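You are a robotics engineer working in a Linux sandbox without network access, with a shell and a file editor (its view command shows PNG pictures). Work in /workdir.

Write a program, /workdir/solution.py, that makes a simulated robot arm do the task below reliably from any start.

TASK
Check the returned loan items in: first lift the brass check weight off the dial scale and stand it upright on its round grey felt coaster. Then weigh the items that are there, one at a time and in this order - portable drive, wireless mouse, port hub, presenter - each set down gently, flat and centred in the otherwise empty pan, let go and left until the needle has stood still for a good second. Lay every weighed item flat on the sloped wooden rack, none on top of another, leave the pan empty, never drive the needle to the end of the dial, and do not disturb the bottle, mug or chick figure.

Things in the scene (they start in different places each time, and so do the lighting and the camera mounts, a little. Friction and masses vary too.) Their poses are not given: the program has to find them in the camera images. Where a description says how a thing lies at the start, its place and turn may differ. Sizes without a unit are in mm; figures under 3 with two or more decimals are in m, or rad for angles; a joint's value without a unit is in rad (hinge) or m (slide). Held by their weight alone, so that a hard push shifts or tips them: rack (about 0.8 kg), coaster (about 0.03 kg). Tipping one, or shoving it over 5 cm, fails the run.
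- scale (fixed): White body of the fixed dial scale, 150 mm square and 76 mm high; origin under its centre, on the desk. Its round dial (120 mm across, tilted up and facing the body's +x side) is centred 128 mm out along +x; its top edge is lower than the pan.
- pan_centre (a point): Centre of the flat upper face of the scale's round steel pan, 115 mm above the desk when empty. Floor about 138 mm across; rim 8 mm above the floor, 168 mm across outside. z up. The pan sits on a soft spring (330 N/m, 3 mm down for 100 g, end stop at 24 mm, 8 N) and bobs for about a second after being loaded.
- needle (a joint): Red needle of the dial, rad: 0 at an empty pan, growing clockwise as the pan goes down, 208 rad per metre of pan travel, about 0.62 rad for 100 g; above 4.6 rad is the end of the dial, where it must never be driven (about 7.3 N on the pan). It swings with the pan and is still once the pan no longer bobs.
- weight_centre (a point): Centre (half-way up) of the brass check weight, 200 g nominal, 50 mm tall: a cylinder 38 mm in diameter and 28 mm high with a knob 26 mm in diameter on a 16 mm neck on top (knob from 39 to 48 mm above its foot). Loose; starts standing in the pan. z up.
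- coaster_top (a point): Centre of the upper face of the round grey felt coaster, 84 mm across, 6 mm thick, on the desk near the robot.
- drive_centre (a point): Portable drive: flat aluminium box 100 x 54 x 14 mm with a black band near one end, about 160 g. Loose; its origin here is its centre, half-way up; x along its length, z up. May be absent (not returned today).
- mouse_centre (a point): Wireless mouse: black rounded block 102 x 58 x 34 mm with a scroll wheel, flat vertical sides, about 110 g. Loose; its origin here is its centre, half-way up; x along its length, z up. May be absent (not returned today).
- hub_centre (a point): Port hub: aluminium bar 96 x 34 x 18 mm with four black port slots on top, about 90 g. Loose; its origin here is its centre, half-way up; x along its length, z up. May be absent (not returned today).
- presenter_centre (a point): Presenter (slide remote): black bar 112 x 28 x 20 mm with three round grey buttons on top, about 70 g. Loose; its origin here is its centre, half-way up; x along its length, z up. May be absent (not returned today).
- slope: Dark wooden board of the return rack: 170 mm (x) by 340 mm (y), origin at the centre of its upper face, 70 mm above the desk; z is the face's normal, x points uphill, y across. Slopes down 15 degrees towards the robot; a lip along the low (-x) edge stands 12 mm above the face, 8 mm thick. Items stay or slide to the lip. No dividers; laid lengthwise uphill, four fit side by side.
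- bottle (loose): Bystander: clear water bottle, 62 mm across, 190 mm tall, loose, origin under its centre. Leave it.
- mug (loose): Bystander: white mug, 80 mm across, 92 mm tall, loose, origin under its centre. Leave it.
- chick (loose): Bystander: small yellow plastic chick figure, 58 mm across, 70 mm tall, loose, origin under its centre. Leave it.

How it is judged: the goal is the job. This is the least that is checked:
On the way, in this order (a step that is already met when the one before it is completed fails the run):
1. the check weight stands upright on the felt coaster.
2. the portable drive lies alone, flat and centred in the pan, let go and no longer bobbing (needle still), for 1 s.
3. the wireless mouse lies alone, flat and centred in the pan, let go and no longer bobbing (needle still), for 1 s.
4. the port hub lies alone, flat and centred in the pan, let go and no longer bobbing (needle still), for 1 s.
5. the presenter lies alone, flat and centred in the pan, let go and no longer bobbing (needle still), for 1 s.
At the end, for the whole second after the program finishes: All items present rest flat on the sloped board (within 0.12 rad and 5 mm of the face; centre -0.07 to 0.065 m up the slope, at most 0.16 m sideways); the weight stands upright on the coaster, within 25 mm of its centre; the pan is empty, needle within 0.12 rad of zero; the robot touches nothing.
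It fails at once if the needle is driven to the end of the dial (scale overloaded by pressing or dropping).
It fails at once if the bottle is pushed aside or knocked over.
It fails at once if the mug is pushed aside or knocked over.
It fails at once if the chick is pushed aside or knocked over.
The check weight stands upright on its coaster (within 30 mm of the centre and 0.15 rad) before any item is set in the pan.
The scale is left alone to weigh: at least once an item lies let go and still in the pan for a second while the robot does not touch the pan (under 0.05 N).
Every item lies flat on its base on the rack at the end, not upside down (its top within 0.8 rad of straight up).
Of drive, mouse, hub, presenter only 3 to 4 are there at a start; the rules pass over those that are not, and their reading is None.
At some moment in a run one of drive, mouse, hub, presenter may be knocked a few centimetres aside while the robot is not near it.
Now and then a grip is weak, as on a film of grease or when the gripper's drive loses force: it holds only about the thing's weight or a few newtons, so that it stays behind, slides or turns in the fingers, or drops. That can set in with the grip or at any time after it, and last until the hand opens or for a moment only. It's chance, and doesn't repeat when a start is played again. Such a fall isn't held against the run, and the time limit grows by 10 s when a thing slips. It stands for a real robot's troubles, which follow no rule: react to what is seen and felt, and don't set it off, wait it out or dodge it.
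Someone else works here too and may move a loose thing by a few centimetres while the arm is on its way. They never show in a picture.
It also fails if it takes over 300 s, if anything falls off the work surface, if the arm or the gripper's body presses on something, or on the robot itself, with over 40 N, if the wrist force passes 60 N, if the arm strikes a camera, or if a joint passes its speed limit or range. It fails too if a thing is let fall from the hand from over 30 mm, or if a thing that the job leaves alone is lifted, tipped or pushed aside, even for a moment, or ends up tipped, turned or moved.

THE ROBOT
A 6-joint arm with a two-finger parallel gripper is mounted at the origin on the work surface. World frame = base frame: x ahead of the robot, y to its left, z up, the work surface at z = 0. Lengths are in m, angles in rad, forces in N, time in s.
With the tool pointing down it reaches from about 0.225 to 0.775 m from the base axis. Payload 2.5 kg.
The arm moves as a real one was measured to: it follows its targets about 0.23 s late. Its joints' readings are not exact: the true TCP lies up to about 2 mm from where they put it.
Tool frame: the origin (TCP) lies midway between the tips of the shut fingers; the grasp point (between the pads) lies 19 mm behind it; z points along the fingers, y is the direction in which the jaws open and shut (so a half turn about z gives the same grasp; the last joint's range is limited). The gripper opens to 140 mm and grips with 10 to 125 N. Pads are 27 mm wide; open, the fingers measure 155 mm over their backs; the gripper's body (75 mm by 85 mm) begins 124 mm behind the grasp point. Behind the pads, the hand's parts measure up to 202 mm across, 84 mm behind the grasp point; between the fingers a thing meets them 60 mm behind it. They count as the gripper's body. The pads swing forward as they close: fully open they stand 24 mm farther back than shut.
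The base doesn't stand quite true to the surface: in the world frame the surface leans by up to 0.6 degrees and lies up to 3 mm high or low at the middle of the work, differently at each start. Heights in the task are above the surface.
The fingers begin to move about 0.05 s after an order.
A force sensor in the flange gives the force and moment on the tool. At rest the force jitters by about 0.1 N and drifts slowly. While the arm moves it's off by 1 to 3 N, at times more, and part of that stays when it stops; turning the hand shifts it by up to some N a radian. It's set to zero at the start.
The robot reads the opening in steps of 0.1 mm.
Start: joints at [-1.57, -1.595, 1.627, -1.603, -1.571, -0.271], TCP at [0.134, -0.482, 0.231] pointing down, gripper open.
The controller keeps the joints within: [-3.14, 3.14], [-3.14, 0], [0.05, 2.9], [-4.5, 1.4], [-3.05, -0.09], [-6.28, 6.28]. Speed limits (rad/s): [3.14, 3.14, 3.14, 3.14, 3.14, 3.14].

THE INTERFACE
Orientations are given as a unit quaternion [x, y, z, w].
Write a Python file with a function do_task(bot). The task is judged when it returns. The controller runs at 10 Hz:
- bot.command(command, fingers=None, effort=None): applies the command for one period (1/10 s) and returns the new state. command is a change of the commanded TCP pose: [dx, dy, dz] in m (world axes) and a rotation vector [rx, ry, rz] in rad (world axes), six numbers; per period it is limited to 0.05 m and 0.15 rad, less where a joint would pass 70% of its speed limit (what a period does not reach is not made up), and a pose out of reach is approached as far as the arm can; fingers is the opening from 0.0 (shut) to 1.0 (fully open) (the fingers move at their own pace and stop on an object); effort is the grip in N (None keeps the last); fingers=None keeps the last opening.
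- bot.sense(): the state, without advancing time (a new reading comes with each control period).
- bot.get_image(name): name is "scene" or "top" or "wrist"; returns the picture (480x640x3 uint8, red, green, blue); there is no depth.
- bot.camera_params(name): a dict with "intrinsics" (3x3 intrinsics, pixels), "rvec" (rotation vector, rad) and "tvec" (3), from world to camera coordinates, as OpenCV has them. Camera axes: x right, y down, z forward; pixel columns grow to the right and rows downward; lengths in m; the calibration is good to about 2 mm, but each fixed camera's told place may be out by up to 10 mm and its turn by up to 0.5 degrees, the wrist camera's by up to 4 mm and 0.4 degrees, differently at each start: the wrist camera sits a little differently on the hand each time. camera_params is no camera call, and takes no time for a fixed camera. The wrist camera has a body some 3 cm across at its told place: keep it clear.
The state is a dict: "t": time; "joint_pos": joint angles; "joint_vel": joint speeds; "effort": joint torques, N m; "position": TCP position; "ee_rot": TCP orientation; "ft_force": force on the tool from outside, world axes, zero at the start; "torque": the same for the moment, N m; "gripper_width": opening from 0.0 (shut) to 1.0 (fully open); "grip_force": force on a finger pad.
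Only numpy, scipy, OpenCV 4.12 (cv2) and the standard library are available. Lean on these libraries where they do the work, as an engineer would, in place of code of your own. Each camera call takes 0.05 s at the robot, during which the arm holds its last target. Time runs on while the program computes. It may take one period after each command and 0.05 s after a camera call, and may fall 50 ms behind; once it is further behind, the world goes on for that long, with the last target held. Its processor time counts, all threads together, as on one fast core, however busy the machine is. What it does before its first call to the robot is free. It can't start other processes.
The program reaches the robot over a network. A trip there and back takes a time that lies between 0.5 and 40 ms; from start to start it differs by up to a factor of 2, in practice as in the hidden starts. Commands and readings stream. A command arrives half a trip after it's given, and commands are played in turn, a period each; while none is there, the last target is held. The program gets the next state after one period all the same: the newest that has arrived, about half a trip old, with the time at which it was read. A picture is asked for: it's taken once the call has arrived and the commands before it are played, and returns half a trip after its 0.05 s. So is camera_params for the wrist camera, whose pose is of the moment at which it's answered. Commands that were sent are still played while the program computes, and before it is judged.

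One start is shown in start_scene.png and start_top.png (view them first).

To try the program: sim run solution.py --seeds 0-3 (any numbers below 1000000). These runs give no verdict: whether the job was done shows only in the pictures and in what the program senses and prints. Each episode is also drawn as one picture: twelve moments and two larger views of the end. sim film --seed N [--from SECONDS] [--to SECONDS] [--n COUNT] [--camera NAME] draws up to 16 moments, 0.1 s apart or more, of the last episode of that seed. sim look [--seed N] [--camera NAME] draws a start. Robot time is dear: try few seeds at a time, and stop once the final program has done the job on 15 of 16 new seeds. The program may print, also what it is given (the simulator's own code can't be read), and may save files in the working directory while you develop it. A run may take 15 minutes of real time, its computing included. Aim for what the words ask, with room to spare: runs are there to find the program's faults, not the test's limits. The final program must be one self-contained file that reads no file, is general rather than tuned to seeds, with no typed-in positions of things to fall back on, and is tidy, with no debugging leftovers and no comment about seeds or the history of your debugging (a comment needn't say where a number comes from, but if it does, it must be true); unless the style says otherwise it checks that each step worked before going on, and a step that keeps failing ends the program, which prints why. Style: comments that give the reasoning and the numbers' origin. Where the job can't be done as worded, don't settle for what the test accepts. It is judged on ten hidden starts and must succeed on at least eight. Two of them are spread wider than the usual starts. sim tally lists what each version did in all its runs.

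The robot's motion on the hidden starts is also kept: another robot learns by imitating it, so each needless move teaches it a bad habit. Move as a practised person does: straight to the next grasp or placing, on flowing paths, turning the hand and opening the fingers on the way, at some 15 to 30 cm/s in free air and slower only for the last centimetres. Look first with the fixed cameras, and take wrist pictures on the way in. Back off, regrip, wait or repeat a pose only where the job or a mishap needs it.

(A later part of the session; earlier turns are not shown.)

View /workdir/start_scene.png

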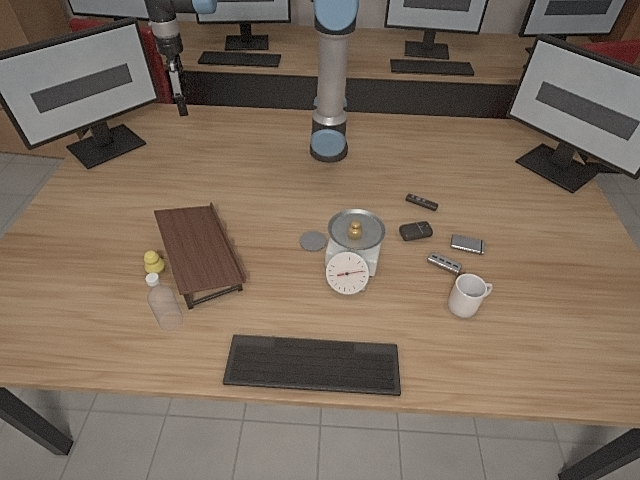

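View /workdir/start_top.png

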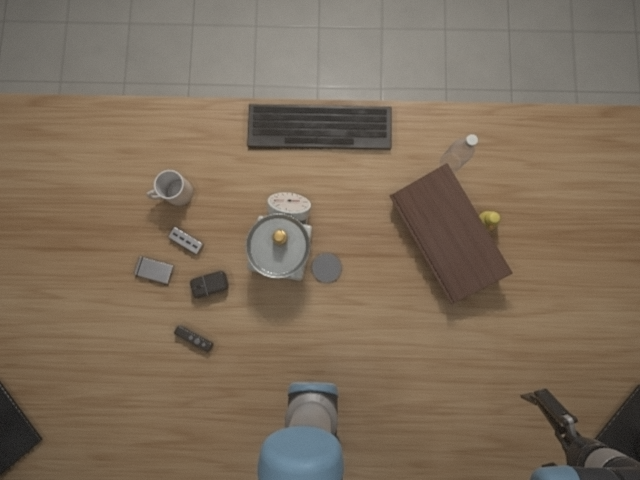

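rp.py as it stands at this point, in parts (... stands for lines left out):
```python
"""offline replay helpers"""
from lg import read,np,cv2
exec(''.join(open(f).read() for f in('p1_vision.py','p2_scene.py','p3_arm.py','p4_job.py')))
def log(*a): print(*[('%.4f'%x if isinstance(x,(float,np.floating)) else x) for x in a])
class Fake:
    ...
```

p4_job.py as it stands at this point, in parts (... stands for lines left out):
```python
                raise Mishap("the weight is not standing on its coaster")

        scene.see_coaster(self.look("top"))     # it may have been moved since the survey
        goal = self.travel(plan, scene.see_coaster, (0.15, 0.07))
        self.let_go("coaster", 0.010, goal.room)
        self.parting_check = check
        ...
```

```bash
cd /workdir && cat > p0_head.py <<'E'
"""Check the returned loan items in: weight to its coaster, each item weighed and laid on the rack.

Seeing. The two fixed cameras survey the desk once: known outlines are matched to the pictures'
edges and colours. They are only good to a centimetre or two, so each approach takes wrist pictures
without stopping and bends its path to what they show. That also catches things that were moved.

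Moving. Every transfer is one arch, as low as clears everything on the desk. An item is lowered
into the pan until the needle shows that the pan bears it. The open fingers stay round it, touching
nothing, while the needle settles, and then take it on to the rack.

Mishaps. The job is a loop that does whatever the first unfinished thing needs next. A slip, a fall
or a knock only changes what is known about a thing, so the same loop puts it right: it looks for
the thing, turns it back onto its base if need be, and carries on.
"""
E
cat > build.py <<'E'
import ast
src=''.join(open(f).read() for f in('p0_head.py','p1_vision.py','p2_scene.py','p3_arm.py','p4_job.py')).replace('def log(*a): pass\n\n\n','').replace('REACH = (0.225, 0.775)\n\nUP','REACH = (0.225, 0.775)\nUP')
drop=set()
for n in ast.walk(ast.parse(src)):
    if isinstance(n,ast.Expr) and isinstance(n.value,ast.Call) and getattr(n.value.func,'id','')=='log': drop|=set(range(n.lineno,n.end_lineno+1))
out=''.join(l for i,l in enumerate(src.splitlines(True),1) if i not in drop)
open('solution.py','w').write(out); t=ast.parse(out)
for i,l in enumerate(out.splitlines(),1):
    if len(l)>100: print(i,l)
# names stored but never read
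for f in ast.walk(t):
    if isinstance(f,ast.FunctionDef):
        st={n.id for n in ast.walk(f) if isinstance(n,ast.Name) and isinstance(n.ctx,ast.Store)}|{a.arg for a in f.args.args}
        ld={n.id for n in ast.walk(f) if isinstance(n,ast.Name) and isinstance(n.ctx,ast.Load)}
        if st-ld-{'_','self'}: print('unused in',f.name,st-ld-{'_','self'})
import re
for name in {n.name for n in ast.walk(t) if isinstance(n,(ast.FunctionDef,ast.ClassDef))}|set(re.findall(r'\b[A-Z_]{3,}\b',out)):
    if len(re.findall(r'\b%s\b'%name,out))<2: print('unused',name)
E
python3 build.py; wc -l solution.py
```

```text
309                           np.stack([points - 2.5 * cell * outward, points + 3.5 * cell * outward], 1)))
435             return (across, across, WEIGHT_TALL) if self.rest == "base" else (WEIGHT_TALL, across, across)
524             out["rack"] = np.vstack([apply(self.rack, plan), apply(self.desk.under(self.rack), plan)])
603         views, rim, best = [v.without(self.solids()) for v in (top, front)], circle(MUG_R - 0.001), (0,)
638         scores = np.array([[score for _, score in found] for found in spots]).reshape(-1, len(kinds))
649         frame, score = search(top, kind.outline(inset=0), guess, 0.04, 0.0025, top.not_desk, HALF_TURN)
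763         """The pose of something that lies under or over `frame` on the desk, rack, pan or coaster."""
811             best = max(best, (at, (drawn & brass).sum() / (drawn | brass).sum()), key=lambda m: m[1])
818         tries = [(*self.seek_weight(view, weight.lying(rest), weight.frame, 0.06), rest) for rest in rests]
827         """Two layers: 1 where the picture lacks the red of the rack's wood, and where it is paler."""
850         kinds = [(FULL_TURN, item.marks())] * marked + [(HALF_TURN, None)] * (item.fell or not marked)
852         guess, score = max((search(view, item.outline(), frame, reach, cell, region, yaws, marks, 0.05)
856         found, _ = fit(view, item.outline((16, 8)), guess, (0.003, 0.003, 0, 0, 0, 0.06), reaches, layer)
865         """Update an item's pose, if it shows near its last place or clearly somewhat farther off."""
901         """An aluminium item's size in the picture tells its distance; black ones have no crisp edge."""
930                 best = max(best, (score, self.resting(found, actual), actual, rest), key=lambda m: m[0])
974             "lip": prism(self.rack @ pose(-a - LIP_THICK / 2), LIP_THICK / 2 + 0.002, b, 0, LIP_HIGH),
986                 rows[thing.name] = prism(thing.frame, length / 2 - corner, width / 2 - corner, corner,
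996     world = (points @ frames[:, :3, :3].transpose(0, 2, 1) + frames[:, None, :3, 3]).astype(np.float32)
1002         return np.sqrt(np.maximum(p, 0) ** 2 + np.maximum(q, 0) ** 2) + np.minimum(np.maximum(p, q), 0)
1107     limit = np.minimum(limit, np.sqrt(2 * BRAKING * left + 2 * ACCELERATION * np.maximum(left - 0.05, 0)))
1159         # This alone puts the camera 4 mm too far forward, as touching the pan it had measured showed.
1228         self.taken = None                   # what it lay on and its pose there, while it has not slid
1266             gone, left = (np.linalg.norm(over[:, :2, 3] - f[:2, 3], axis=1) for f in (start, goal.tool))
1273             short = np.minimum(PASSING_GAP, np.minimum(self.room + 0.3 * gone, goal.room + 0.3 * left)
1449         grip = pose(z=0.009 - swing(span)) @ DOWN       # fingertips above the level of the pan's rim
1459             return pose(WEIGHT_BODY / 2 - WEIGHT_TALL / 2, 0, WEIGHT_R), WEIGHT_BODY / 2, 2 * WEIGHT_R
1464         """The hand's poses, relative to the thing as it lies now, before and after laying it over."""
1467         depth = (min(pivot[2, 3], later_height) - 0.004 - PAD_HALF * np.sin(TIPPING)) / np.cos(TIPPING)
1499                 if other is not thing and other.on == thing.on and apart(other.frame, thing.frame) < 0.12:
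1592         """The hand's pose that puts what it holds at `frame`, or as low over it as the pads allow."""
1666             if angle is None or readings and abs(angle - np.median([a for _, a in readings])) > 0.035:
1735         goal = self.travel(lambda before: self.plan_slot(item, before) if before else aim, look, (0.2, 0.1))
1757                           for bearing in np.arange(-0.8, 1.25, 0.1) for radius in (0.33, 0.39, 0.45, 0.52)
1759         ring = np.vstack([circle(r, 0.003, n)[:, 0] for r, n in ((0.025, 4), (0.06, 10), (0.085, 14))])
1796         in_pan = angle is not None and angle > 0.2 and all(t.on != "pan" for t in scene.things.values())
1799         above[:2, 3] *= np.clip(np.hypot(*above[:2, 3]), REACH[0] + 0.05, REACH[1] - 0.03) / np.hypot(*above[:2, 3])
1826                 self.in_hand, self.held_width, self.taken = pose(z=0.025) @ self.in_hand, arm.width, None
1852             self.pick(thing, self.plan_weight_grasp if thing is self.weight else self.plan_item_grasp)
unused MORPH_ELLIPSE
unused CC_STAT_AREA
unused TCP
unused do_task
1911 solution.py
```

```bash
cd /workdir && python3 - <<'E'
from edit import edit
edit('p1_vision.py',[
('''        contrasts.append((windows(np.where(clear, view.rectify(region, plane, cells, cell), 0.4)),
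                          np.stack([points - 2.5 * cell * outward, points + 3.5 * cell * outward], 1)))
''','''        inside = np.where(clear, view.rectify(region, plane, cells, cell), 0.4)
        straddling = np.stack([points - 2.5 * cell * outward, points + 3.5 * cell * outward], 1)
        contrasts.append((windows(inside), straddling))
'''),
('''from functools import cached_property
''','''from functools import cached_property
from operator import itemgetter
'''),
('''inv = np.linalg.inv


''',''),
('''UP = np.array([0.0, 0.0, 1.0])
''','''UP = np.array([0.0, 0.0, 1.0])

inv = np.linalg.inv
'''),
('''        """Brightness and red-minus-blue''','''        """Brightness and red-minus-blue'''),
('''# Pictures
# ----''','''# Pictures. Thresholds on colours and match scores, here and below, were set on trial pictures.
# ----'''),
])
edit('p2_scene.py',[
('''            across = 2 * WEIGHT_R
            return (across, across, WEIGHT_TALL) if self.rest == "base" else (WEIGHT_TALL, across, across)
''','''            standing = (2 * WEIGHT_R, 2 * WEIGHT_R, WEIGHT_TALL)
            return standing if self.rest == "base" else standing[::-1]
'''),
('''            out["rack"] = np.vstack([apply(self.rack, plan), apply(self.desk.under(self.rack), plan)])
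''','''            out["rack"] = np.vstack([apply(self.rack, plan),
                                     apply(self.desk.under(self.rack), plan)])
'''),
('''        views, rim, best = [v.without(self.solids()) for v in (top, front)], circle(MUG_R - 0.001), (0,)
''','''        views = [view.without(self.solids()) for view in (top, front)]
        rim, best = circle(MUG_R - 0.001), (0.0, None)
'''),
('''        scores = np.array([[score for _, score in found] for found in spots]).reshape(-1, len(kinds))
''','''        scores = np.reshape([[score for _, score in found] for found in spots], (-1, len(kinds)))
'''),
('''        frame, score = search(top, kind.outline(inset=0), guess, 0.04, 0.0025, top.not_desk, HALF_TURN)
''','''        frame, score = search(top, kind.outline(inset=0), guess, 0.04, 0.0025, top.not_desk,
                              HALF_TURN)
'''),
('''"""The pose of something that lies under or over `frame` on the desk, rack, pan or coaster."""''','''"""The pose of a thing that lies, straight below `frame`, on the given support."""'''),
('''            best = max(best, (at, (drawn & brass).sum() / (drawn | brass).sum()), key=lambda m: m[1])
''','''            overlap = (drawn & brass).sum() / (drawn | brass).sum()
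            best = max(best, (at, overlap), key=itemgetter(1))
'''),
('''        tries = [(*self.seek_weight(view, weight.lying(rest), weight.frame, 0.06), rest) for rest in rests]
''','''        tries = [(*self.seek_weight(view, weight.lying(rest), weight.frame, 0.06), rest)
                 for rest in rests]
'''),
('''"""Two layers: 1 where the picture lacks the red of the rack's wood, and where it is paler."""''','''"""Two layers: 1 where the picture is less red than the rack, and where it is paler."""'''),
('''        kinds = [(FULL_TURN, item.marks())] * marked + [(HALF_TURN, None)] * (item.fell or not marked)
''','''        kinds = [(FULL_TURN, item.marks())] if marked else []
        if item.fell or not marked:
            kinds.append((HALF_TURN, None))
'''),
('''        guess, score = max((search(view, item.outline(), frame, reach, cell, region, yaws, marks, 0.05)
                            for yaws, marks in kinds), key=lambda match: match[1])
''','''        tries = [search(view, item.outline(), frame, reach, cell, region, yaws, marks, pull=0.05)
                 for yaws, marks in kinds]
        guess, score = max(tries, key=itemgetter(1))
'''),
('''        found, _ = fit(view, item.outline((16, 8)), guess, (0.003, 0.003, 0, 0, 0, 0.06), reaches, layer)
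''','''        found, _ = fit(view, item.outline((16, 8)), guess, (0.003, 0.003, 0, 0, 0, 0.06),
                       reaches, layer)
'''),
('''"""Update an item's pose, if it shows near its last place or clearly somewhat farther off."""''','''"""Update an item's pose, if it shows near its last place, or clearly a bit farther off."""'''),
('''"""An aluminium item's size in the picture tells its distance; black ones have no crisp edge."""''','''"""An aluminium item's size in the picture tells its distance; black edges are too soft."""'''),
('''                best = max(best, (score, self.resting(found, actual), actual, rest), key=lambda m: m[0])
''','''                match = (score, self.resting(found, actual), actual, rest)
                best = max(best, match, key=itemgetter(0))
'''),
('''            "lip": prism(self.rack @ pose(-a - LIP_THICK / 2), LIP_THICK / 2 + 0.002, b, 0, LIP_HIGH),
''','''            "lip": prism(self.rack @ pose(-a - lip), lip + 0.002, b, 0, LIP_HIGH),
'''),
('''        a, b = RACK_HALF
        rows''','''        (a, b), lip = RACK_HALF, LIP_THICK / 2
        rows'''),
('''                rows[thing.name] = prism(thing.frame, length / 2 - corner, width / 2 - corner, corner,
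                                         height, thing.frame[2, 0])
''','''                rows[thing.name] = prism(thing.frame, length / 2 - corner, width / 2 - corner,
                                         corner, height, thing.frame[2, 0])
'''),
('''    world = (points @ frames[:, :3, :3].transpose(0, 2, 1) + frames[:, None, :3, 3]).astype(np.float32)
''','''    world = np.float32(points @ frames[:, :3, :3].transpose(0, 2, 1) + frames[:, None, :3, 3])
'''),
('''        return np.sqrt(np.maximum(p, 0) ** 2 + np.maximum(q, 0) ** 2) + np.minimum(np.maximum(p, q), 0)
''','''        beyond = np.sqrt(np.maximum(p, 0) ** 2 + np.maximum(q, 0) ** 2)
        return beyond + np.minimum(np.maximum(p, q), 0)
'''),
('''    # Standard deviations a little inside''' if False else '''# in trials items scored over 0.85, other blobs under 0.68''','''# items score over 0.85, other blobs under 0.68'''),
])
s=open('p2_scene.py').read()
for i in '01':
    s=s.replace(f'key=lambda found: found[{i}]',f'key=itemgetter({i})').replace(f'key=lambda match: match[{i}]',f'key=itemgetter({i})')
open('p2_scene.py','w').write(s)
edit('p3_arm.py',[
('''    limit = np.minimum(limit, np.sqrt(2 * BRAKING * left + 2 * ACCELERATION * np.maximum(left - 0.05, 0)))
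''','''    stopping = 2 * BRAKING * left + 2 * ACCELERATION * np.maximum(left - 0.05, 0)
    limit = np.minimum(limit, np.sqrt(stopping))
'''),
('''        # This alone puts the camera 4 mm too far forward, as touching the pan it had measured showed.
''','''        # The fit leaves the camera 4 mm too far forward: found by touching what it had measured.
'''),
])
edit('p4_job.py',[
('''        self.taken = None                   # what it lay on and its pose there, while it has not slid''','''        self.taken = None                   # what it lay on and its pose there, until it slides'''),
('''            gone, left = (np.linalg.norm(over[:, :2, 3] - f[:2, 3], axis=1) for f in (start, goal.tool))
''','''            gone, left = (np.linalg.norm(over[:, :2, 3] - end[:2, 3], axis=1)
                          for end in (start, goal.tool))
'''),
('''            short = np.minimum(PASSING_GAP, np.minimum(self.room + 0.3 * gone, goal.room + 0.3 * left)
                               - 0.002) - gaps
''','''            possible = np.minimum(self.room + 0.3 * gone, goal.room + 0.3 * left) - 0.002
            short = np.minimum(PASSING_GAP, possible) - gaps
'''),
('''@ DOWN       # fingertips above the level of the pan's rim''','''@ DOWN       # fingertips just higher than the pan's rim'''),
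('''        """The frame about whose y axis a thing is laid over; its +x face comes to the top."""
        if thing.name == "weight":
            return pose(WEIGHT_BODY / 2 - WEIGHT_TALL / 2, 0, WEIGHT_R), WEIGHT_BODY / 2, 2 * WEIGHT_R
''','''        """The frame about whose y axis a thing is laid over, so that its +x face comes to the
        top; that frame's height afterwards; and the thing's size along that axis."""
        if thing.name == "weight":
            return pose((WEIGHT_BODY - WEIGHT_TALL) / 2, 0, WEIGHT_R), WEIGHT_BODY / 2, 2 * WEIGHT_R
'''),
('''"""The hand's poses, relative to the thing as it lies now, before and after laying it over."""''','''"""The hand's poses, relative to the thing as it lies, before and after laying it over."""'''),
('''        depth = (min(pivot[2, 3], later_height) - 0.004 - PAD_HALF * np.sin(TIPPING)) / np.cos(TIPPING)
''','''        lowest = min(pivot[2, 3], later_height)
        depth = (lowest - 0.004 - PAD_HALF * np.sin(TIPPING)) / np.cos(TIPPING)
'''),
('''                if other is not thing and other.on == thing.on and apart(other.frame, thing.frame) < 0.12:
''','''                near = other.on == thing.on and apart(other.frame, thing.frame) < 0.12
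                if near and other is not thing:
'''),
('''"""The hand's pose that puts what it holds at `frame`, or as low over it as the pads allow."""''','''"""The hand's pose that puts what it holds at `frame`, or as low as the pads allow."""'''),
('''            if angle is None or readings and abs(angle - np.median([a for _, a in readings])) > 0.035:
                readings = []
            if angle is not None:
                readings.append((now, angle))
''','''            # 0.035 rad is about a pixel at the needle's tip.
            if angle is None or readings and abs(angle - np.median(readings)) > 0.035:
                readings, still_since = [], now
            if angle is not None:
                readings.append(angle)
'''),
('''        began, readings = arm.state["t"], []
''','''        began = still_since = arm.state["t"]
        readings = []
'''),
('''max(readings[0][0] + 1.4, began + 2.3)''','''max(still_since + 1.5, began + 2.3)'''),
('''        angle = np.median([a for _, a in readings])
        log("weigh", item.name, np.array([a for _, a in readings]))
''','''        angle = np.median(readings)
        log("weigh", item.name, np.array(readings))
'''),
('''        goal = self.travel(lambda before: self.plan_slot(item, before) if before else aim, look, (0.2, 0.1))
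''','''        goal = self.travel(lambda before: self.plan_slot(item, before) if before else aim,
                           look, (0.2, 0.1))
'''),
('''                          for bearing in np.arange(-0.8, 1.25, 0.1) for radius in (0.33, 0.39, 0.45, 0.52)
''','''                          for bearing in np.arange(-0.8, 1.25, 0.1)
                          for radius in (0.33, 0.39, 0.45, 0.52)
'''),
('''        ring = np.vstack([circle(r, 0.003, n)[:, 0] for r, n in ((0.025, 4), (0.06, 10), (0.085, 14))])
''','''        ring = np.vstack([circle(radius, 0.003, count)[:, 0]
                          for radius, count in ((0.025, 4), (0.06, 10), (0.085, 14))])
'''),
('''        in_pan = angle is not None and angle > 0.2 and all(t.on != "pan" for t in scene.things.values())
''','''        in_pan = (angle is not None and angle > 0.2
                  and all(other.on != "pan" for other in scene.things.values()))
'''),
('''        above[:2, 3] *= np.clip(np.hypot(*above[:2, 3]), REACH[0] + 0.05, REACH[1] - 0.03) / np.hypot(*above[:2, 3])
''','''        radius = np.hypot(*above[:2, 3])
        above[:2, 3] *= np.clip(radius, REACH[0] + 0.05, REACH[1] - 0.03) / radius
'''),
('''                self.in_hand, self.held_width, self.taken = pose(z=0.025) @ self.in_hand, arm.width, None
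''','''                self.in_hand = pose(z=0.025) @ self.in_hand
                self.held_width, self.taken = arm.width, None
'''),
('''            self.pick(thing, self.plan_weight_grasp if thing is self.weight else self.plan_item_grasp)
''','''            planner = self.plan_weight_grasp if thing is self.weight else self.plan_item_grasp
            self.pick(thing, planner)
'''),
('''        def check(view):
            scene.see_coaster(view)
            if not scene.see_weight''','''        def look(view):
            self.pan_measured = self.pan_measured or scene.see_pan(view, 0.0)
            scene.see_coaster(view)

        def check(view):
            scene.see_coaster(view)
            if not scene.see_weight'''),
('''self.travel(plan, scene.see_coaster, (0.15, 0.07))''','''self.travel(plan, look, (0.15, 0.07))'''),
('''key=lambda option: option[0]''','''key=itemgetter(0)'''),
('''key=lambda match: match[0]''','''key=itemgetter(0)'''),
])
E
python3 build.py; sed -n '1195,1911p' solution.py | head -400
```

```bash
cd /workdir && tail -n +1595 solution.py; sed -n 1,70p solution.py
```

```text
unused MORPH_ELLIPSE
unused TCP
unused do_task
unused CC_STAT_AREA
        share = np.clip(1 - 0.05 / max(after["t"] - before["t"], 0.05), 0, 1)
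        return image, blend(self.tool_in(before), self.tool_in(after), share)[0]

    def look(self, name):
        image, tool = self.picture(name)
        intrinsics, frame = self.cameras[name]
        if name == "wrist":
            view = View(image, intrinsics, tool @ self.mount, fixed=False)
            parts = [apply(tool, part) for part in hand_parts(self.width)]
        else:
            view, parts = View(image, intrinsics, frame), arm_parts(self.state)
        for part in parts:
            view.hide(part, margin=5 if view.fixed else 3)
        return view, tool


# ---------------------------------------------------------------------------------------------
# The job
# ---------------------------------------------------------------------------------------------
TRIES = 6               # mishaps borne for any one thing
SLOT_GAP = 0.026        # between items on the rack: a pad, its 6 mm of play, and 12 mm to spare
TIPPING = np.pi / 4     # leaning the hand this far one way, then the other, lays a thing over


class Mishap(Exception):
    """Something went wrong that a fresh look and another try can put right."""


@dataclass
class Goal:
    tool: np.ndarray
    land: float                 # least length of the straight way down to it
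    drop: float                 # least height of the corner above it
    room: float = PASSING_GAP   # the hand's clearance there
    opening: float = 0.0        # to arrive with, for a grasp
    span: float = 0.0           # what the fingers are to close on
    choice: object = None       # which of a planner's options it is


class Job:
    def __init__(self, bot):
        self.arm = Arm(bot)
        self.scene = Scene(self.arm.look("top")[0], self.arm.look("scene")[0])
        self.weight = self.scene.things["weight"]
        self.held = self.in_hand = None     # the thing in the hand, and its pose in the tool frame
        self.held_width = 0.0
        self.taken = None                   # what it lay on and its pose there, until it slides
        self.lift, self.room = 0.0, PASSING_GAP     # how to leave the place the hand is at
        self.pan_measured = self.needle_zeroed = False
        self.parting_check = None           # to be made on the way up from a place
        self.pictured = self.arm.tool       # the hand's pose in the latest picture

    def look(self, name):
        view, self.pictured = self.arm.look(name)
        if self.held:
            self.held.frame = self.pictured @ self.in_hand
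        return view.moved(self.scene.shift[name]) if view.fixed else view

    def read_needle(self):
        """The needle's angle (None if it is hidden) and the tool's pose at that moment."""
        image, tool = self.arm.picture("scene")
        return self.scene.needle(image), tool

    # ---- moving ------------------------------------------------------------------------------

    def body(self, opening):
        """Points on the hand and on what it holds."""
        if not self.held:
            return hand_points(opening)
        held = self.held.corners()
        if self.held is not self.weight:
            held = np.vstack([held, rectangle(*self.held.size[:2], counts=(3, 1))[:, 0]])
        return np.vstack([hand_points(self.held_width), apply(self.in_hand, held)])

    def route(self, goal):
        """The lowest arch to the goal that passes everything at a safe distance."""
        start, prisms = self.arm.target, self.scene.obstacles()
        leaving, arriving = self.body(self.arm.opening), self.body(goal.opening)
        lift, rise, land, drop = self.lift, self.lift + 0.04 * (self.lift > 0), goal.land, goal.drop
        if apart(start, goal.tool) < 0.08:      # all but there: no call to go higher
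            drop = max(min(drop, start[2, 3] + rise - goal.tool[2, 3]), land + 0.005)
        for _ in range(14):
            frames = arch(start, goal.tool, lift, rise, drop, land, self.arm.unwinding(goal.tool))
            over = frames[8:-8:2]
            gone, left = (np.linalg.norm(over[:, :2, 3] - end[:2, 3], axis=1)
                          for end in (start, goal.tool))
            early = (gone < 0.08) & (gone < left)       # the fingers are still as they were
            gaps = np.empty(len(over))
            for part, points in ((early, leaving), (~early, arriving)):
                if part.any():
                    gaps[part] = clearance(prisms, over[part], points)
            # A tight place cannot be left or entered with more room than it has.
            possible = np.minimum(self.room + 0.3 * gone, goal.room + 0.3 * left) - 0.002
            short = np.minimum(PASSING_GAP, possible) - gaps
            if short.max() <= 0:
                return timed(frames, self.arm.speed)
            worst = short.argmax()
            share = (gone[worst] + 0.005) / (gone[worst] + left[worst] + 0.01)
            if share < 0.65:
                lift, rise = lift + 0.012, rise + 0.02
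            if share > 0.35:
                land, drop = land + 0.012, drop + 0.02
        raise Failure("there is no clear way to the next place")

    def step(self, frame=None, opening=None):
        """One period, watching the grip on whatever is held."""
        arm = self.arm
        arm.step(frame, opening)
        if not self.held:
            return
        if arm.width < self.held_width - 0.006:
            raise Mishap(f"the {self.held.name} slipped in the fingers")
        # Felt at the start of a lift, a weak grip need not end in a fall from higher up: the
        # thing has hardly left its place, so let it be and take a new hold.
        if self.taken and arm.state["grip_force"] < 0.7 * GRIP and np.linalg.norm(
                (arm.tool @ self.in_hand - self.taken[1])[:3, 3]) < 0.008:
            thing, self.held = self.held, None
            thing.on, thing.frame = self.taken
            arm.step(arm.tool, self.held_width + 0.02)
            self.lift = 0.0
            raise Mishap(f"the grip on the {thing.name} is weak")

    def glide(self, frame):
        """A short straight move, given up if the hand meets something."""
        forces = [self.arm.state["ft_force"][2]] * 3
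        for target in timed(blend(self.arm.target, frame, np.linspace(0, 1, 5)), 0.0) + [frame] * 3:
            self.arm.step(target)
            forces.append(self.arm.state["ft_force"][2])
            if self.touched(forces):
                return self.arm.step(pose(z=0.001) @ self.arm.tool)

    def travel(self, plan, look=None, looks=(), stop_short=0.0):
        """Go to plan()'s goal, and return it. At each of the distances `looks` from the goal a
        wrist picture is handed to look() and the goal planned anew, without stopping.

        With `stop_short` the hand is left still moving, that far from the goal.
        """
        arm, goal = self.arm, plan(None)
        path, risen = self.route(goal), arm.target[2, 3] + self.lift - 0.004
        forces, opening, view = [], arm.opening, None
        while path:
            frame, parting = path.pop(0), None
            if len(path) < 8 and separation(frame, goal.tool) < stop_short:
                return goal
            if self.lift and (arm.tool[2, 3] > risen or apart(arm.tool, frame) > 0.06):
                self.lift, self.room = 0.0, PASSING_GAP
                parting = self.parting_check and self.look("wrist")
            if not (self.held or self.lift or opening == goal.opening) and (
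                    separation(arm.tool, goal.tool) < 0.15
                    or clearance(self.scene.obstacles(), arm.tool,
                                 hand_points(goal.opening))[0] > 0.008):
                opening = goal.opening
            self.step(frame, opening)
            if parting:
                self.check_on_parting(parting)
            distance = separation(arm.tool, goal.tool)
            forces.append(arm.state["ft_force"][2])
            if len(path) < 10 and not self.lift and distance < 0.05 and self.touched(forces):
                return self.stop_on_contact(goal)
            fingers_still = self.held or abs(arm.width - arm.opening) < 0.003
            if not view and looks and distance < looks[0] and fingers_still and not self.lift:
                looks = [d for d in looks[1:] if d < distance - 0.02]
                view = self.look("wrist")
                if distance > 0.11:     # no hurry: working on it a period later spares a halt
                    continue
            if view:
                look(view)
                old, goal, view = goal, plan(goal), None
                path = self.redirect(path, old, goal)
        return self.arrive(goal, forces)

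    def redirect(self, path, old, goal):
        """Fade a small change of goal in over half of what is left; route a large one anew."""
        shift, turn = goal.tool[:3, 3] - old.tool[:3, 3], turn_between(old.tool, goal.tool)
        change = np.linalg.norm(shift) + 0.06 * np.linalg.norm(turn)
        if (change > 0.12 * separation(self.pictured, old.tool) or goal.span != old.span
                or len(path) < 4):
            self.room = self.room_here()
            return self.route(goal)
        for i, frame in enumerate(path):
            share = smooth((i + 1) / (len(path) // 2))
            frame[:3, 3] += share * shift
            frame[:3, :3] = Rotation.from_rotvec(share * turn).as_matrix() @ frame[:3, :3]
        return path

    def arrive(self, goal, forces):
        """The arm trails its targets by 0.23 s: let it get there."""
        arm = self.arm
        for wait in range(16):
            if separation(arm.tool, goal.tool) < 0.0015:
                return goal
            if wait == 8:       # a command was cut short, and the difference is not made up
                arm.target = arm.tool
            self.step(goal.tool)
            forces.append(arm.state["ft_force"][2])
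            if self.touched(forces):
                return self.stop_on_contact(goal)
        arm.target = arm.tool
        raise Mishap("the arm does not reach its goal")

    def room_here(self):
        return min(PASSING_GAP, clearance(self.scene.obstacles(), self.arm.target,
                                          self.body(self.arm.opening))[0])

    @staticmethod
    def touched(forces):
        """The force reading wanders by some 3 N, but slowly: contact is a quick rise."""
        return len(forces) > 3 and forces[-1] - np.median(forces[-6:-1]) > 5.0

    def stop_on_contact(self, goal):
        early = self.arm.tool[2, 3] - goal.tool[2, 3]
        goal.tool = pose(z=0.0005 if self.held else 0.004) @ self.arm.tool
        for _ in range(3):
            self.step(goal.tool)
        if early > (0.022 if self.held else 0.005):
            self.lift = 0.04
            raise Mishap("the hand met something on the way down")
        return goal

    def check_on_parting(self, view):
        check, self.parting_check = self.parting_check, None
        if check:
            check(view)

    # ---- picking up --------------------------------------------------------------------------

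    def plan_item_grasp(self, item, before):
        """Across the item's middle; off the middle, or opened less, where neighbours crowd it;
        by its ends, to fetch it out, if its sides cannot be reached at all."""
        length, width, height = item.size
        tips = max(0.0045, 0.28 * height)       # above the surface, which is known to 1 or 2 mm
        prisms = self.scene.obstacles(but=(item.name, item.on, "coaster"))
        # Within a quarter turn of how it will lie on the rack, which leaves least turning to do.
        wish = yaw_of(before.tool if before else self.scene.rack)
        options = []
        for by_ends, span, slides in ((0, width, 0.008 * np.arange(-3, 4)), (1, length, (0.0,))):
            yaw = by_ends * np.pi / 2
            yaw += np.pi * (abs(wrap(yaw_of(item.frame) + yaw - wish)) > np.pi / 2)
            tools = [item.frame @ pose(yaw=yaw) @ pose(slide, 0, tips - swing(span)) @ DOWN
                     for slide in slides]
            for play in (0.012, 0.008, 0.005):
                rooms = clearance(prisms, tools, hand_points(span + 2 * play))
                for slide, tool, room in zip(slides, tools, rooms):
                    choice = (by_ends, slide, play)
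                    # In metres of room: 8 mm is plenty, under 2 mm counts fourfold, and a
                    # choice once made is kept unless another is clearly better.
                    merit = (min(room, 0.008) + 3 * min(room - 0.002, 0)
                             - 0.12 * abs(slide) + 0.3 * play - 0.007 * by_ends
                             + 0.0015 * bool(before and before.choice == choice))
                    options.append((merit, Goal(tool, height + 0.018, 0.14, room, span + 2 * play,
                                                span, choice)))
        return max(options, key=itemgetter(0))[1]

    def roomy_yaw(self, stand, wish, tool, but):
        """The weight is round: the yaw nearest `wish` that leaves the hand room at `stand`.

        `tool` is the hand's pose relative to the weight. Returns the hand's pose and its room.
        """
        yaws = wish + np.arange(-24, 24) * np.pi / 24
        tools = [pose(*stand[:3, 3], yaw) @ tool for yaw in yaws]
        rooms = clearance(self.scene.obstacles(("weight", "coaster", *but)), tools,
                          hand_points(2 * WEIGHT_R + 0.024))
        best = np.argmax(np.minimum(rooms, 0.018) - 0.003 * np.abs(yaws - wish))
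        return tools[best], rooms[best]

    def plan_weight_grasp(self, weight, before):
        """Low round its body, and already turned as the hand must be at the coaster."""
        span = 2 * WEIGHT_R
        grip = pose(z=0.009 - swing(span)) @ DOWN       # fingertips just higher than the pan's rim
        tool = before.tool if before else self.roomy_yaw(
            self.scene.coaster @ pose(z=COASTER_THICK), yaw_of(self.arm.target), grip, ())[0]
        tool, room = self.roomy_yaw(weight.frame, yaw_of(tool), grip, (weight.on,))
        return Goal(tool, WEIGHT_TALL + 0.01, 0.14, room, span + 0.028, span)

    @staticmethod
    def tipping_pivot(thing):
        """The frame about whose y axis a thing is laid over, so that its +x face comes to the
        top; that frame's height afterwards; and the thing's size along that axis."""
        if thing.name == "weight":
            return pose((WEIGHT_BODY - WEIGHT_TALL) / 2, 0, WEIGHT_R), WEIGHT_BODY / 2, 2 * WEIGHT_R
        length, width, height = thing.size
        return pose(0, 0, height / 2, np.pi / 2), width / 2, length

    def tipping_tools(self, thing):
        """The hand's poses, relative to the thing as it lies, before and after laying it over."""
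        pivot, later_height, span = self.tipping_pivot(thing)
        # As deep as leaves the pads' lowest corner 4 mm clear of the desk both before and after.
        lowest = min(pivot[2, 3], later_height)
        depth = (lowest - 0.004 - PAD_HALF * np.sin(TIPPING)) / np.cos(TIPPING)
        return [pose(z=rise) @ pivot @ pose(pitch=lean) @ pose(z=-depth - swing(span)) @ DOWN
                for lean, rise in ((-TIPPING, 0), (TIPPING, later_height - pivot[2, 3]))]

    def tipping_room(self, thing, frames):
        """The clearance for laying the thing over at each pose; none where the wrist is cramped."""
        prisms, rooms = self.scene.obstacles(but=(thing.name,)), []
        points = hand_points(self.tipping_pivot(thing)[2] + 0.024)
        for relative in self.tipping_tools(thing):
            tools = np.reshape(frames, (-1, 4, 4)) @ relative
            wrist = np.hypot(*(tools[:, :2, 3] - 0.33 * tools[:, :2, 2]).T)
            rooms += [clearance(prisms, tools, points), wrist - 0.36, 0.68 - wrist]
        return np.min(rooms, axis=0)

    def plan_tipping_grasp(self, thing, _):
        span = self.tipping_pivot(thing)[2]
        return Goal(thing.frame @ self.tipping_tools(thing)[0], thing.size[2] + 0.02, 0.11,
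                    self.tipping_room(thing, thing.frame)[0], span + 0.024, span)

    def look_at(self, thing, view):
        scene = self.scene
        if thing is self.weight:
            if thing.on == "pan" and not self.needle_zeroed:
                self.pan_measured |= scene.see_pan(view, scene.pan[2, 3] - thing.frame[2, 3])
            rest, seen = thing.rest, scene.see_weight(view)
        else:
            rest, seen = thing.rest, scene.see_item(view, thing)
            if seen and thing.fell and self.pictured[:3, 2] @ thing.frame[:3, 2] < -0.93:
                scene.see_face(view, thing)
            elif seen:
                scene.measure_height(view, thing)
            for other in scene.items:
                near = other.on == thing.on and apart(other.frame, thing.frame) < 0.12
                if near and other is not thing:
                    scene.see_item(view, other, 0.04, farther=0)
        if thing.rest != rest:
            raise Mishap(f"the {thing.name} lies on its {thing.rest}")
        if not seen and np.linalg.norm(self.pictured[:3, 3] - thing.frame[:3, 3]) < 0.1:
            thing.on = None
            raise Mishap(f"the {thing.name} is not where it was")

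    def pick(self, thing, planner):
        """Take hold of the thing as planner(thing, goal so far) has it."""
        def plan(before):
            found = planner(thing, before)
            if found.room < (-0.001 if before else -0.015):     # the first aim is only rough
                raise Mishap(f"there is no room for the fingers round the {thing.name}")
            return found

        goal, arm = plan(None), self.arm
        off = inv(arm.target) @ goal.tool
        if (np.abs(off[:3, 3]) < (0.028, 0.005, 0.010)).all() and np.trace(off[:3, :3]) > 2.98:
            # The open fingers are round it already; at most their height wants a touch.
            goal.tool = arm.target @ pose(z=off[2, 3] * (abs(off[2, 3]) > 0.002))
            if abs(off[2, 3]) > 0.002:
                self.glide(goal.tool)
        else:
            goal = self.travel(plan, lambda view: self.look_at(thing, view), (0.145, 0.075))
        if thing.fell and thing.rest == "base":
            self.look_at(thing, self.look("wrist"))     # which face is up must be known first
        self.parting_check = None
        # Up to the thing first, then squeeze: pads that arrive at full speed lock tighter.
        rest = arm.state["ft_force"][2]
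        for gap in (0.003, 0.001):
            self.step(opening=goal.span + gap)
        for _ in range(8):
            before = arm.width
            if arm.state["ft_force"][2] > rest + 12 and before > goal.span + 0.002:
                break       # a fingertip is scraping over something
            self.step(opening=max(goal.span - 0.02, 0))
            if abs(arm.width - before) < 0.0005:
                break
        self.room, self.lift = goal.room, 0.03 if thing.on == "pan" else 0.02
        if abs(arm.width - goal.span) > 0.003:
            closed, thing.on, thing.fell = arm.width, None, True
            self.open_to(goal.opening)
            self.lift = thing.size[2] + 0.015
            raise Mishap(f"the fingers closed to {1000 * closed:.0f} mm on the {thing.name}")
        # Closing centres the thing between the pads and squares it to them.
        seen = inv(arm.target) @ thing.frame
        square = inv(goal.tool) @ thing.frame
        square[:3, :3] = np.rint(square[:3, :3]) if abs(square[2, 2]) > 0.9 else square[:3, :3]
        self.in_hand = rigid((seen[0, 3], 0, seen[2, 3]), Rotation.from_matrix(square[:3, :3]))
        if thing.rest == "base" and goal.span == thing.size[1]:
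            self.in_hand[:3, :3] = DOWN[:3, :3]     # either end may point uphill
        self.held, self.held_width, self.taken = thing, arm.width, (thing.on, thing.frame.copy())
        thing.on, thing.fell = "hand", False

    # ---- putting down ------------------------------------------------------------------------

    def open_to(self, opening):
        self.arm.step(opening=opening)
        for _ in range(5):
            if abs(self.arm.width - self.arm.opening) < 0.003:
                break
            self.arm.step()

    def let_go(self, on, play, room):
        thing, self.held = self.held, None
        thing.frame, thing.on = self.scene.resting(self.arm.target @ self.in_hand, on), on
        self.open_to(self.held_width + 2 * play)
        self.lift, self.room = thing.size[2] + 0.008, min(room, play)

    def held_by_ends(self):
        return self.held_width > self.held.size[1] + 0.01

    def check_hold(self, view):
        """See whether the item has turned or slid in the fingers, and if so allow for it."""
        item = self.held
        pads = pose(z=-swing(self.held_width) - 0.005)
        tries = []
        for pitch in (0, -0.25, 0.25, -0.5, 0.5, -0.8, 0.8):
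```

```text
            held = self.pictured @ pads @ pose(pitch=pitch) @ inv(pads) @ self.in_hand
            found, score = search(view, item.outline(), held, 0.016, 0.002, None, (0, np.pi),
                                  item.marks(), pull=(0.08, 0.8))     # the pads fix it sideways
            slid = (inv(held) @ found)[0, 3]
            # Held at its middle it hardly ever turns, and a wrong turn can score up to 0.65.
            tries.append((score - 0.2 * (pitch != 0), pitch, slid, held))
            if pitch == 0 and score > 0.55:
                break
        score, pitch, slid, held = max(tries, key=itemgetter(0))
        if score > 0.5 and (pitch or abs(slid) > 0.005):
            print(f"the {item.name} has moved in the fingers")
            self.in_hand, self.taken = inv(self.pictured) @ held @ pose(slid), None

    def setting(self, frame):
        """The hand's pose that puts what it holds at `frame`, or as low as the pads allow."""
        tool = frame @ inv(self.in_hand)
        tips = box_corners((-PAD_HALF, PAD_HALF), (0,), (-swing(self.held_width),))
        return pose(z=max(0.002 - apply(inv(frame) @ tool, tips)[:, 2].min(), 0)) @ tool

    def stand_on_coaster(self):
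        scene = self.scene

        def plan(before):
            # The coaster can slide partly under the scale. The weight then stands up to 16 mm off
            # its centre (25 are allowed), so as to pass the pan's rim by 12 mm.
            gap = apart(scene.coaster, scene.pan)
            outward = np.clip(PAN_RIM_R + WEIGHT_R + 0.012 - gap, 0, 0.016)
            shift = outward * (scene.coaster - scene.pan)[:2, 3] / gap
            top = pose(*shift, COASTER_THICK + 0.0015) @ scene.coaster
            now = (before.tool if before else self.arm.target) @ self.in_hand
            wish = np.arctan2(now[1, 1], now[0, 1]) - np.pi / 2     # by the jaws: it may be tilted
            tool, room = self.roomy_yaw(top, wish, self.setting(np.eye(4)), ())
            return Goal(tool, 0.03, 0.1, min(room, gap + outward - PAN_RIM_R - WEIGHT_R))

        def look(view):
            self.pan_measured = self.pan_measured or scene.see_pan(view, 0.0)
            scene.see_coaster(view)

        def check(view):
            scene.see_coaster(view)
            if not scene.see_weight(view) or apart(self.weight.frame, goal.tool) > 0.012:
                self.weight.on, self.weight.fell = None, True
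            if not self.is_done(self.weight):
                raise Mishap("the weight is not standing on its coaster")

        scene.see_coaster(self.look("top"))     # it may have been moved since the survey
        goal = self.travel(plan, look, (0.15, 0.07))
        self.let_go("coaster", 0.010, goal.room)
        self.parting_check = check
        if not self.pan_measured:
            raise Failure("the pan could not be measured from close by")
        angle = self.read_needle()[0]
        if not self.needle_zeroed and angle is not None and abs(angle) < 0.25:
            scene.needle_zero, self.needle_zeroed = angle, True

    def set_in_pan(self, item):
        """Lower the item until the needle shows that the pan bears it, so that it hardly bobs."""
        scene, arm = self.scene, self.arm
        # Half of the turn that the rack will need; none if it is to be taken up another way.
        now, by_ends = yaw_of(arm.target @ self.in_hand), self.held_by_ends()
        centre = pose(*scene.pan[:3, 3], now + 0.5 * wrap(yaw_of(scene.rack) - now) * (not by_ends))
        tool = self.travel(lambda _: Goal(self.setting(centre), 0.025, 0.05), self.check_hold,
                           () if by_ends else (0.135,), stop_short=0.012).tool
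        sag, touch, met = SAG_PER_KG * MASS[item.name], tool[2, 3], False
        for _ in range(25):
            angle, at = self.read_needle()
            if angle is not None and angle > 0.12:
                touch, met = at[2, 3] + angle / NEEDLE_PER_M, True
            elif not met and at[2, 3] < touch - 0.001:
                touch -= 0.002
            if met and abs(arm.tool[2, 3] - (touch - sag)) < 0.001 or touch < tool[2, 3] - 0.009:
                break
            self.step(pose(z=max(touch - sag, arm.target[2, 3] - 0.006) - tool[2, 3]) @ tool)
        early = touch - tool[2, 3]
        if not met or early > 0.025:
            self.lift = 0.03
            raise Mishap("the needle does not answer as it should")
        if self.taken and self.taken[0] == "desk" and abs(early) < 0.005:
            # The item has carried the desk's height at its old place here, like a gauge.
            source = self.taken[1]
            step = source[2, 3] - early - scene.desk.height(scene.pan)
            scene.learn_desk(source, step, 0.0008, over=scene.pan)
        self.let_go("pan", 0.012, PASSING_GAP)
        item.frame[2, 3] = scene.pan[2, 3] - sag

    def weigh(self, item):
        """Wait, fingers open and clear, until the needle has stood still for a good second."""
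        scene, arm = self.scene, self.arm
        chores, seen = ["wrist", "top"], False      # the wait is a good time to look about
        began = still_since = arm.state["t"]
        readings = []
        while True:
            angle, now = self.read_needle()[0], arm.state["t"]
            # 0.035 rad is about a pixel at the needle's tip.
            if angle is None or readings and abs(angle - np.median(readings)) > 0.035:
                readings, still_since = [], now
            if angle is not None:
                readings.append(angle)
            # The pan bobs for about a second, at the last too finely for the camera to see.
            if readings and now > max(still_since + 1.5, began + 2.3):
                break
            if now > began + 8:
                raise Mishap("the needle does not come to rest")
            if chores and now > began + 0.5:
                if chores.pop(0) == "wrist":
                    seen = scene.see_item(self.look("wrist"), item, 0.04)
                else:
                    self.look_over(self.look("top"))
            self.step()
        angle = np.median(readings)
        grams = 1000 * angle / NEEDLE_PER_M / SAG_PER_KG
        if not seen or not 0.5 < grams / (1000 * MASS[item.name]) < 1.6:
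            item.on, item.fell = None, True
            raise Mishap(f"the {item.name} is not lying in the pan as it should ({grams:.0f} g)")
        item.frame[2, 3] = scene.pan[2, 3] - angle / NEEDLE_PER_M
        if apart(item.frame, scene.pan) > 0.010:
            raise Mishap(f"the {item.name} lies off the pan's centre")
        item.grams = grams
        print(f"{item.name}: {grams:.0f} g")

    def plan_slot(self, item, before):
        """Lengthwise uphill just above the lip, filling the rack from its far end."""
        scene, (length, width, _) = self.scene, item.size
        far = np.sign(scene.rack[:2, 1] @ scene.rack[:2, 3])
        # The row is centred, as far as can be from the ends over which a knock could send an item.
        row = sum(ITEMS[other.name][1] + SLOT_GAP for other in scene.items) - SLOT_GAP
        edges = [far * (inv(scene.rack) @ other.frame)[1, 3] - other.size[1] / 2 - SLOT_GAP
                 for other in scene.items if other.on == "rack"]
        wish = before.choice if before else far * (min(edges, default=row / 2) - width / 2)
        offsets = wish + np.arange(-70, 71) * 0.005
        offsets = offsets[np.abs(offsets) < min(0.14, RACK_HALF[1] - width / 2 - 0.005)]
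        uphill = -RACK_HALF[0] + 0.011 + length / 2     # twice the doubt about where its end is
        tool = self.setting(scene.rack @ pose(uphill, 0, 0.002))
        tools = np.array([pose(*(y * scene.rack[:3, 1])) @ tool for y in offsets])
        points = np.vstack([self.body(self.held_width), hand_points(self.held_width + 0.012)])
        rooms = clearance(scene.obstacles(but=("rack", "lip")), tools, points)
        beyond = np.maximum(np.hypot(tools[:, 0, 3], tools[:, 1, 3]) - REACH[1] + 0.01, 0)
        best = np.argmax(np.minimum(rooms, 0.009) - 0.02 * np.abs(offsets - wish) - beyond)
        if rooms[best] < 0.001:
            raise Failure(f"there is no room on the rack for the {item.name}")
        return Goal(tools[best], 0.025, 0.07, rooms[best], choice=offsets[best])

    def lay_on_rack(self, item):
        scene, aim = self.scene, self.plan_slot(item, None)

        def look(view):
            # The first picture shows the neighbours, which in the second are behind what is held.
            if separation(self.pictured, aim.tool) < 0.15:
                self.check_hold(view)
                scene.see_rack(view)
            for other in scene.items:
                if other.on == "rack" and apart(other.frame, aim.tool) < 0.11:
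                    scene.see_item(view, other, 0.05, farther=0)

        def check(view):
            if not scene.see_item(view, item, 0.03, farther=0):
                item.on, item.fell = None, True
            elif apply(inv(scene.rack) @ item.frame, item.corners())[:, 0].min() < (
                    -RACK_HALF[0] - LIP_THICK):
                item.fell = True        # its end rides on the lip
            if not self.is_done(item):
                raise Mishap(f"the {item.name} is not lying on the rack as it should")

        goal = self.travel(lambda before: self.plan_slot(item, before) if before else aim,
                           look, (0.2, 0.1))
        self.let_go("rack", 0.006, goal.room)
        self.parting_check = check
        if any(other.on == "desk" for other in scene.items):
            self.look_over(self.look("top"), rack=False)     # the arm is out of the way just now

    def look_over(self, view, rack=True):
        """Take in whatever has been moved, as far as this view shows it."""
        views = {"desk": view, "rack": self.scene.see_rack(view) if rack else None}
        for item in self.scene.items:
            if views.get(item.on):
                self.scene.see_item(views[item.on], item)

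    # ---- putting things right ----------------------------------------------------------------

    def set_aside(self, thing):
        """Put the held thing on the nearest clear patch of desk, where it can be handled freely."""
        scene, now = self.scene, self.arm.target @ self.in_hand
        # Items lie along the line from the base, and the weight across it, so that a hand
        # that lays them over leans sideways and not towards the base.
        turns = (np.pi / 2, -np.pi / 2) if thing is self.weight else (0, np.pi)
        spots = np.array([scene.desk.under(pose(yaw=bearing) @ pose(radius, 0, 0, turn + skew))
                          for bearing in np.arange(-0.8, 1.25, 0.1)
                          for radius in (0.33, 0.39, 0.45, 0.52)
                          for turn in turns for skew in (-0.4, 0, 0.4)])
        ring = np.vstack([circle(radius, 0.003, count)[:, 0]
                          for radius, count in ((0.025, 4), (0.06, 10), (0.085, 14))])
        relative = self.setting(pose(z=0.002))
        prisms = scene.obstacles()
        rooms = clearance(prisms, spots, ring)
        spots = spots[rooms >= min(0.005, rooms.max())]
        rooms = clearance(prisms, spots @ relative, hand_points(self.held_width + 0.024))
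        if thing.rest != "base":
            rooms = np.minimum(rooms, self.tipping_room(thing, spots))
        effort = [apart(spot, now) + 0.1 * abs(wrap(yaw_of(spot) - yaw_of(now))) for spot in spots]
        best = np.argmax(np.minimum(rooms, 0.025) - 0.03 * np.array(effort))
        if rooms[best] < 0.005:
            raise Failure(f"there is no clear place to put the {thing.name} down")
        self.travel(lambda _: Goal(spots[best] @ relative, 0.03, 0.07))
        self.let_go("desk", 0.012, PASSING_GAP)

    def lay_over(self, thing):
        """Turn a thing that lies on the wrong face by a quarter turn."""
        if thing.on != "desk" or self.tipping_room(thing, thing.frame)[0] < 0.008:
            self.pick(thing, self.plan_item_grasp)
            return self.set_aside(thing)
        pivot, second = self.tipping_pivot(thing)[0], self.tipping_tools(thing)[1]
        was = thing.rest
        self.pick(thing, self.plan_tipping_grasp)
        lay, self.taken = self.taken[1], None
        after = pose(*pivot[:2, 3], 0, yaw_of(pivot) * (thing is self.weight))
        self.in_hand = inv(second) @ after
        thing.rest = "side" if was == "top" else "base"
        if thing is not self.weight:
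            self.lift = 0.035
            self.travel(lambda _: Goal(pose(z=0.004) @ lay @ second, 0.035, 0.05))
            self.let_go("desk", 0.012, PASSING_GAP)
            thing.fell = thing.rest == "base"       # it may as well have come to lie on its top

    def find(self, thing):
        """Look for a lost thing: from where the hand is, from above, then with the arm aside."""
        arm, scene = self.arm, self.scene
        angle = self.read_needle()[0]
        in_pan = (angle is not None and angle > 0.2
                  and all(other.on != "pan" for other in scene.things.values()))
        over = scene.pan if in_pan else scene.resting(thing.frame, scene.support_at(thing.frame))
        above = pose(*over[:3, 3], yaw_of(arm.target)) @ pose(z=0.16) @ DOWN
        radius = np.hypot(*above[:2, 3])
        above[:2, 3] *= np.clip(radius, REACH[0] + 0.05, REACH[1] - 0.03) / radius
        above[2, 3] = max(above[2, 3], 0.24)        # over the bottle, the tallest thing
        # Swung round to the side on which it did not fall, the arm hides nothing that matters.
        aside = pose(yaw=-1.2 if over[1, 3] > -0.1 else 1.0) @ pose(0.36, 0, 0.26) @ DOWN
        aside[:3, :3] = above[:3, :3]
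        for place, cameras, least in ((None, ("wrist", "top"), 0.72), (above, ("wrist",), 0.62),
                                      (aside, ("top", "scene"), 0.5)):
            if place is not None:
                self.travel(lambda _: Goal(place, 0.0, 0.0, opening=0.1))
            for camera in cameras:
                score, frame, on, rest = scene.seek_lost(self.look(camera), thing, in_pan)
                if score > least:
                    thing.frame, thing.on, thing.rest = frame, on, rest
                    if in_pan:
                        frame[2, 3] = scene.pan[2, 3] - angle / NEEDLE_PER_M
                    return
        raise Failure(f"the {thing.name} is nowhere to be seen")

    def recover(self):
        """After a mishap: stop, and settle what is or is not in the hand."""
        arm, thing = self.arm, self.held
        here = arm.tool
        for _ in range(3):
            arm.step()
        if thing and arm.width < self.held_width - 0.006:
            if arm.width > arm.opening + 0.003 and thing is self.weight:
                # It slid until the pads caught its knob, so it hangs at least 20 mm lower.
                self.in_hand = pose(z=0.025) @ self.in_hand
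                self.held_width, self.taken = arm.width, None
            else:
                self.held, thing.frame, thing.on, thing.fell = None, here @ self.in_hand, None, True
                self.lift = 0.0
                self.open_to(min(self.held_width + 0.024, FULL_OPEN))
                arm.step()
        self.room = self.room_here()

    # ---- the whole job -----------------------------------------------------------------------

    def is_done(self, thing):
        if thing is self.weight:
            return (thing.on == "coaster" and thing.rest == "base"
                    and apart(thing.frame, self.scene.coaster) < 0.021)
        # The task's bounds, drawn in by the 12 to 15 mm that the top camera may be out.
        x, y, _ = (inv(self.scene.rack) @ thing.frame)[:3, 3]
        return (thing.grams is not None and thing.on == "rack" and thing.rest == "base"
                and not thing.fell and -0.055 < x < 0.05 and abs(y) < 0.148)

    def advance(self, thing):
        """Do the next thing that this thing needs."""
        if thing.on is None:
            self.find(thing)
        elif not self.held and thing.rest != "base":
            self.lay_over(thing)
        elif not self.held:
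            planner = self.plan_weight_grasp if thing is self.weight else self.plan_item_grasp
            self.pick(thing, planner)
        elif thing.rest != "base" or thing.grams and self.held_by_ends():
            self.set_aside(thing)
        elif thing is self.weight:
            self.stand_on_coaster()
        elif thing.grams is None:
            self.set_in_pan(thing)
            self.weigh(thing)
        else:
            self.lay_on_rack(thing)

    def withdraw(self):
        """Lift the hand clear, and see that all is as it should be."""
        if self.lift:
            self.glide(pose(z=0.1) @ self.arm.target)
            self.lift = 0.0
        scene, weight, wrist, top = self.scene, self.weight, self.look("wrist"), self.look("top")
        self.check_on_parting(wrist)
        over_rack = scene.see_rack(top) or top
        for item in scene.items:
            views = [view for view in (wrist, over_rack) if scene.shown(view, item) > 0.8]
            if views and not any(scene.see_item(view, item) for view in views):
                item.on, item.fell = None, True
                raise Mishap(f"the {item.name} is no longer on the rack")
        if top.shows(apply(weight.frame, weight.corners())) > 0.9:
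            scene.see_coaster(top)
            if not scene.see_weight(top) or not self.is_done(weight):
                weight.on, weight.fell = None, True
                raise Mishap("the weight is no longer on its coaster")
        angle = self.read_needle()[0]
        if angle is None or abs(angle) > 0.1:
            raise Failure("the needle is not back at zero")

    def run(self):
        things, mishaps, checked = [self.weight] + self.scene.items, collections.Counter(), False
        while True:
            due = [thing for thing in things if not self.is_done(thing)]
            if checked and not due:
                return
            thing = self.held or (due[0] if due else None)
            try:
                if thing:
                    self.advance(thing)
                else:
                    self.withdraw()
                checked = thing is None
            except Mishap as mishap:
                print(mishap)
                mishaps[thing] += 1
                if mishaps[thing] > TRIES:
                    raise Failure(f"it keeps going wrong: {mishap}") from mishap
                self.recover()


def do_task(bot):
    try:
        Job(bot).run()
        print("All items are weighed and on the rack.")
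    except Failure as failure:
        print(f"Stopped: {failure}.")
"""Check the returned loan items in: weight to its coaster, each item weighed and laid on the rack.

Seeing. The two fixed cameras survey the desk once: known outlines are matched to the pictures'
edges and colours. They are only good to a centimetre or two, so each approach takes wrist pictures
without stopping and bends its path to what they show. That also catches things that were moved.

Moving. Every transfer is one arch, as low as clears everything on the desk. An item is lowered
into the pan until the needle shows that the pan bears it. The open fingers stay round it, touching
nothing, while the needle settles, and then take it on to the rack.

Mishaps. The job is a loop that does whatever the first unfinished thing needs next. A slip, a fall
or a knock only changes what is known about a thing, so the same loop puts it right: it looks for
the thing, turns it back onto its base if need be, and carries on.
"""
import collections
import copy
import itertools
from dataclasses import dataclass
from functools import cached_property
from operator import itemgetter

import cv2
import numpy as np
from scipy import ndimage, optimize
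from scipy.spatial.transform import Rotation, Slerp

cv2.setNumThreads(1)    # processor time counts over all threads, so more of them gain nothing

# ---------------------------------------------------------------------------------------------
# Sizes (m). They are the task's unless a comment says otherwise.
# ---------------------------------------------------------------------------------------------
ITEMS = {                                   # in weighing order: length, width, height
    "drive": (0.100, 0.054, 0.014),
    "mouse": (0.102, 0.058, 0.034),
    "hub": (0.096, 0.034, 0.018),
    "presenter": (0.112, 0.028, 0.020),
}
MASS = {"weight": 0.200, "drive": 0.160, "mouse": 0.110, "hub": 0.090, "presenter": 0.070}
BLACK = ("mouse", "presenter")
BEVEL = {"drive": 0.002, "mouse": 0.008, "hub": 0.002, "presenter": 0.003}  # judged from pictures
PAN_HEIGHT, PAN_FLOOR_R, PAN_RIM_R, PAN_RIM = 0.115, 0.069, 0.084, 0.008
SAG_PER_KG = 9.81 / 330.0                   # the pan's spring
NEEDLE_PER_M = 208.0
DIAL_R = 0.060
DIAL_OUT, DIAL_HEIGHT, DIAL_TILT = 0.122, 0.070, np.pi / 4      # its face, fitted to pictures
WEIGHT_R, WEIGHT_BODY, KNOB_R, WEIGHT_TALL = 0.019, 0.028, 0.013, 0.050
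COASTER_R, COASTER_THICK = 0.042, 0.006
RACK_HALF, RACK_HEIGHT, RACK_SLOPE = (0.085, 0.170), 0.070, np.radians(15)
LIP_HIGH, LIP_THICK = 0.012, 0.008          # the lip stands outside the board's low edge
BOARD_THICK = 0.010                         # judged from pictures
MUG_R, MUG_TALL, BOTTLE_R, BOTTLE_TALL, CHICK_R, CHICK_TALL = 0.04, 0.092, 0.031, 0.19, 0.029, 0.07
FULL_OPEN, PAD_HALF, PAD_THICK = 0.140, 0.0135, 0.0075
REACH = (0.225, 0.775)
UP = np.array([0.0, 0.0, 1.0])

inv = np.linalg.inv


class Failure(Exception):
    """A step that cannot be done, or keeps failing: ends the program."""


# ---------------------------------------------------------------------------------------------
# Geometry. A pose is a 4x4 matrix; a thing's pose is that of the centre of its underside.
# ---------------------------------------------------------------------------------------------
def pose(x=0.0, y=0.0, z=0.0, yaw=0.0, pitch=0.0):
    """Shift, turn about z, then raise the x axis by `pitch`."""
    c, s, cp, sp = np.cos(yaw), np.sin(yaw), np.cos(pitch), np.sin(pitch)
    return np.array([[c * cp, -s, -c * sp, x], [s * cp, c, -s * sp, y], [sp, 0, cp, z],
                     [0, 0, 0, 1.0]])
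```

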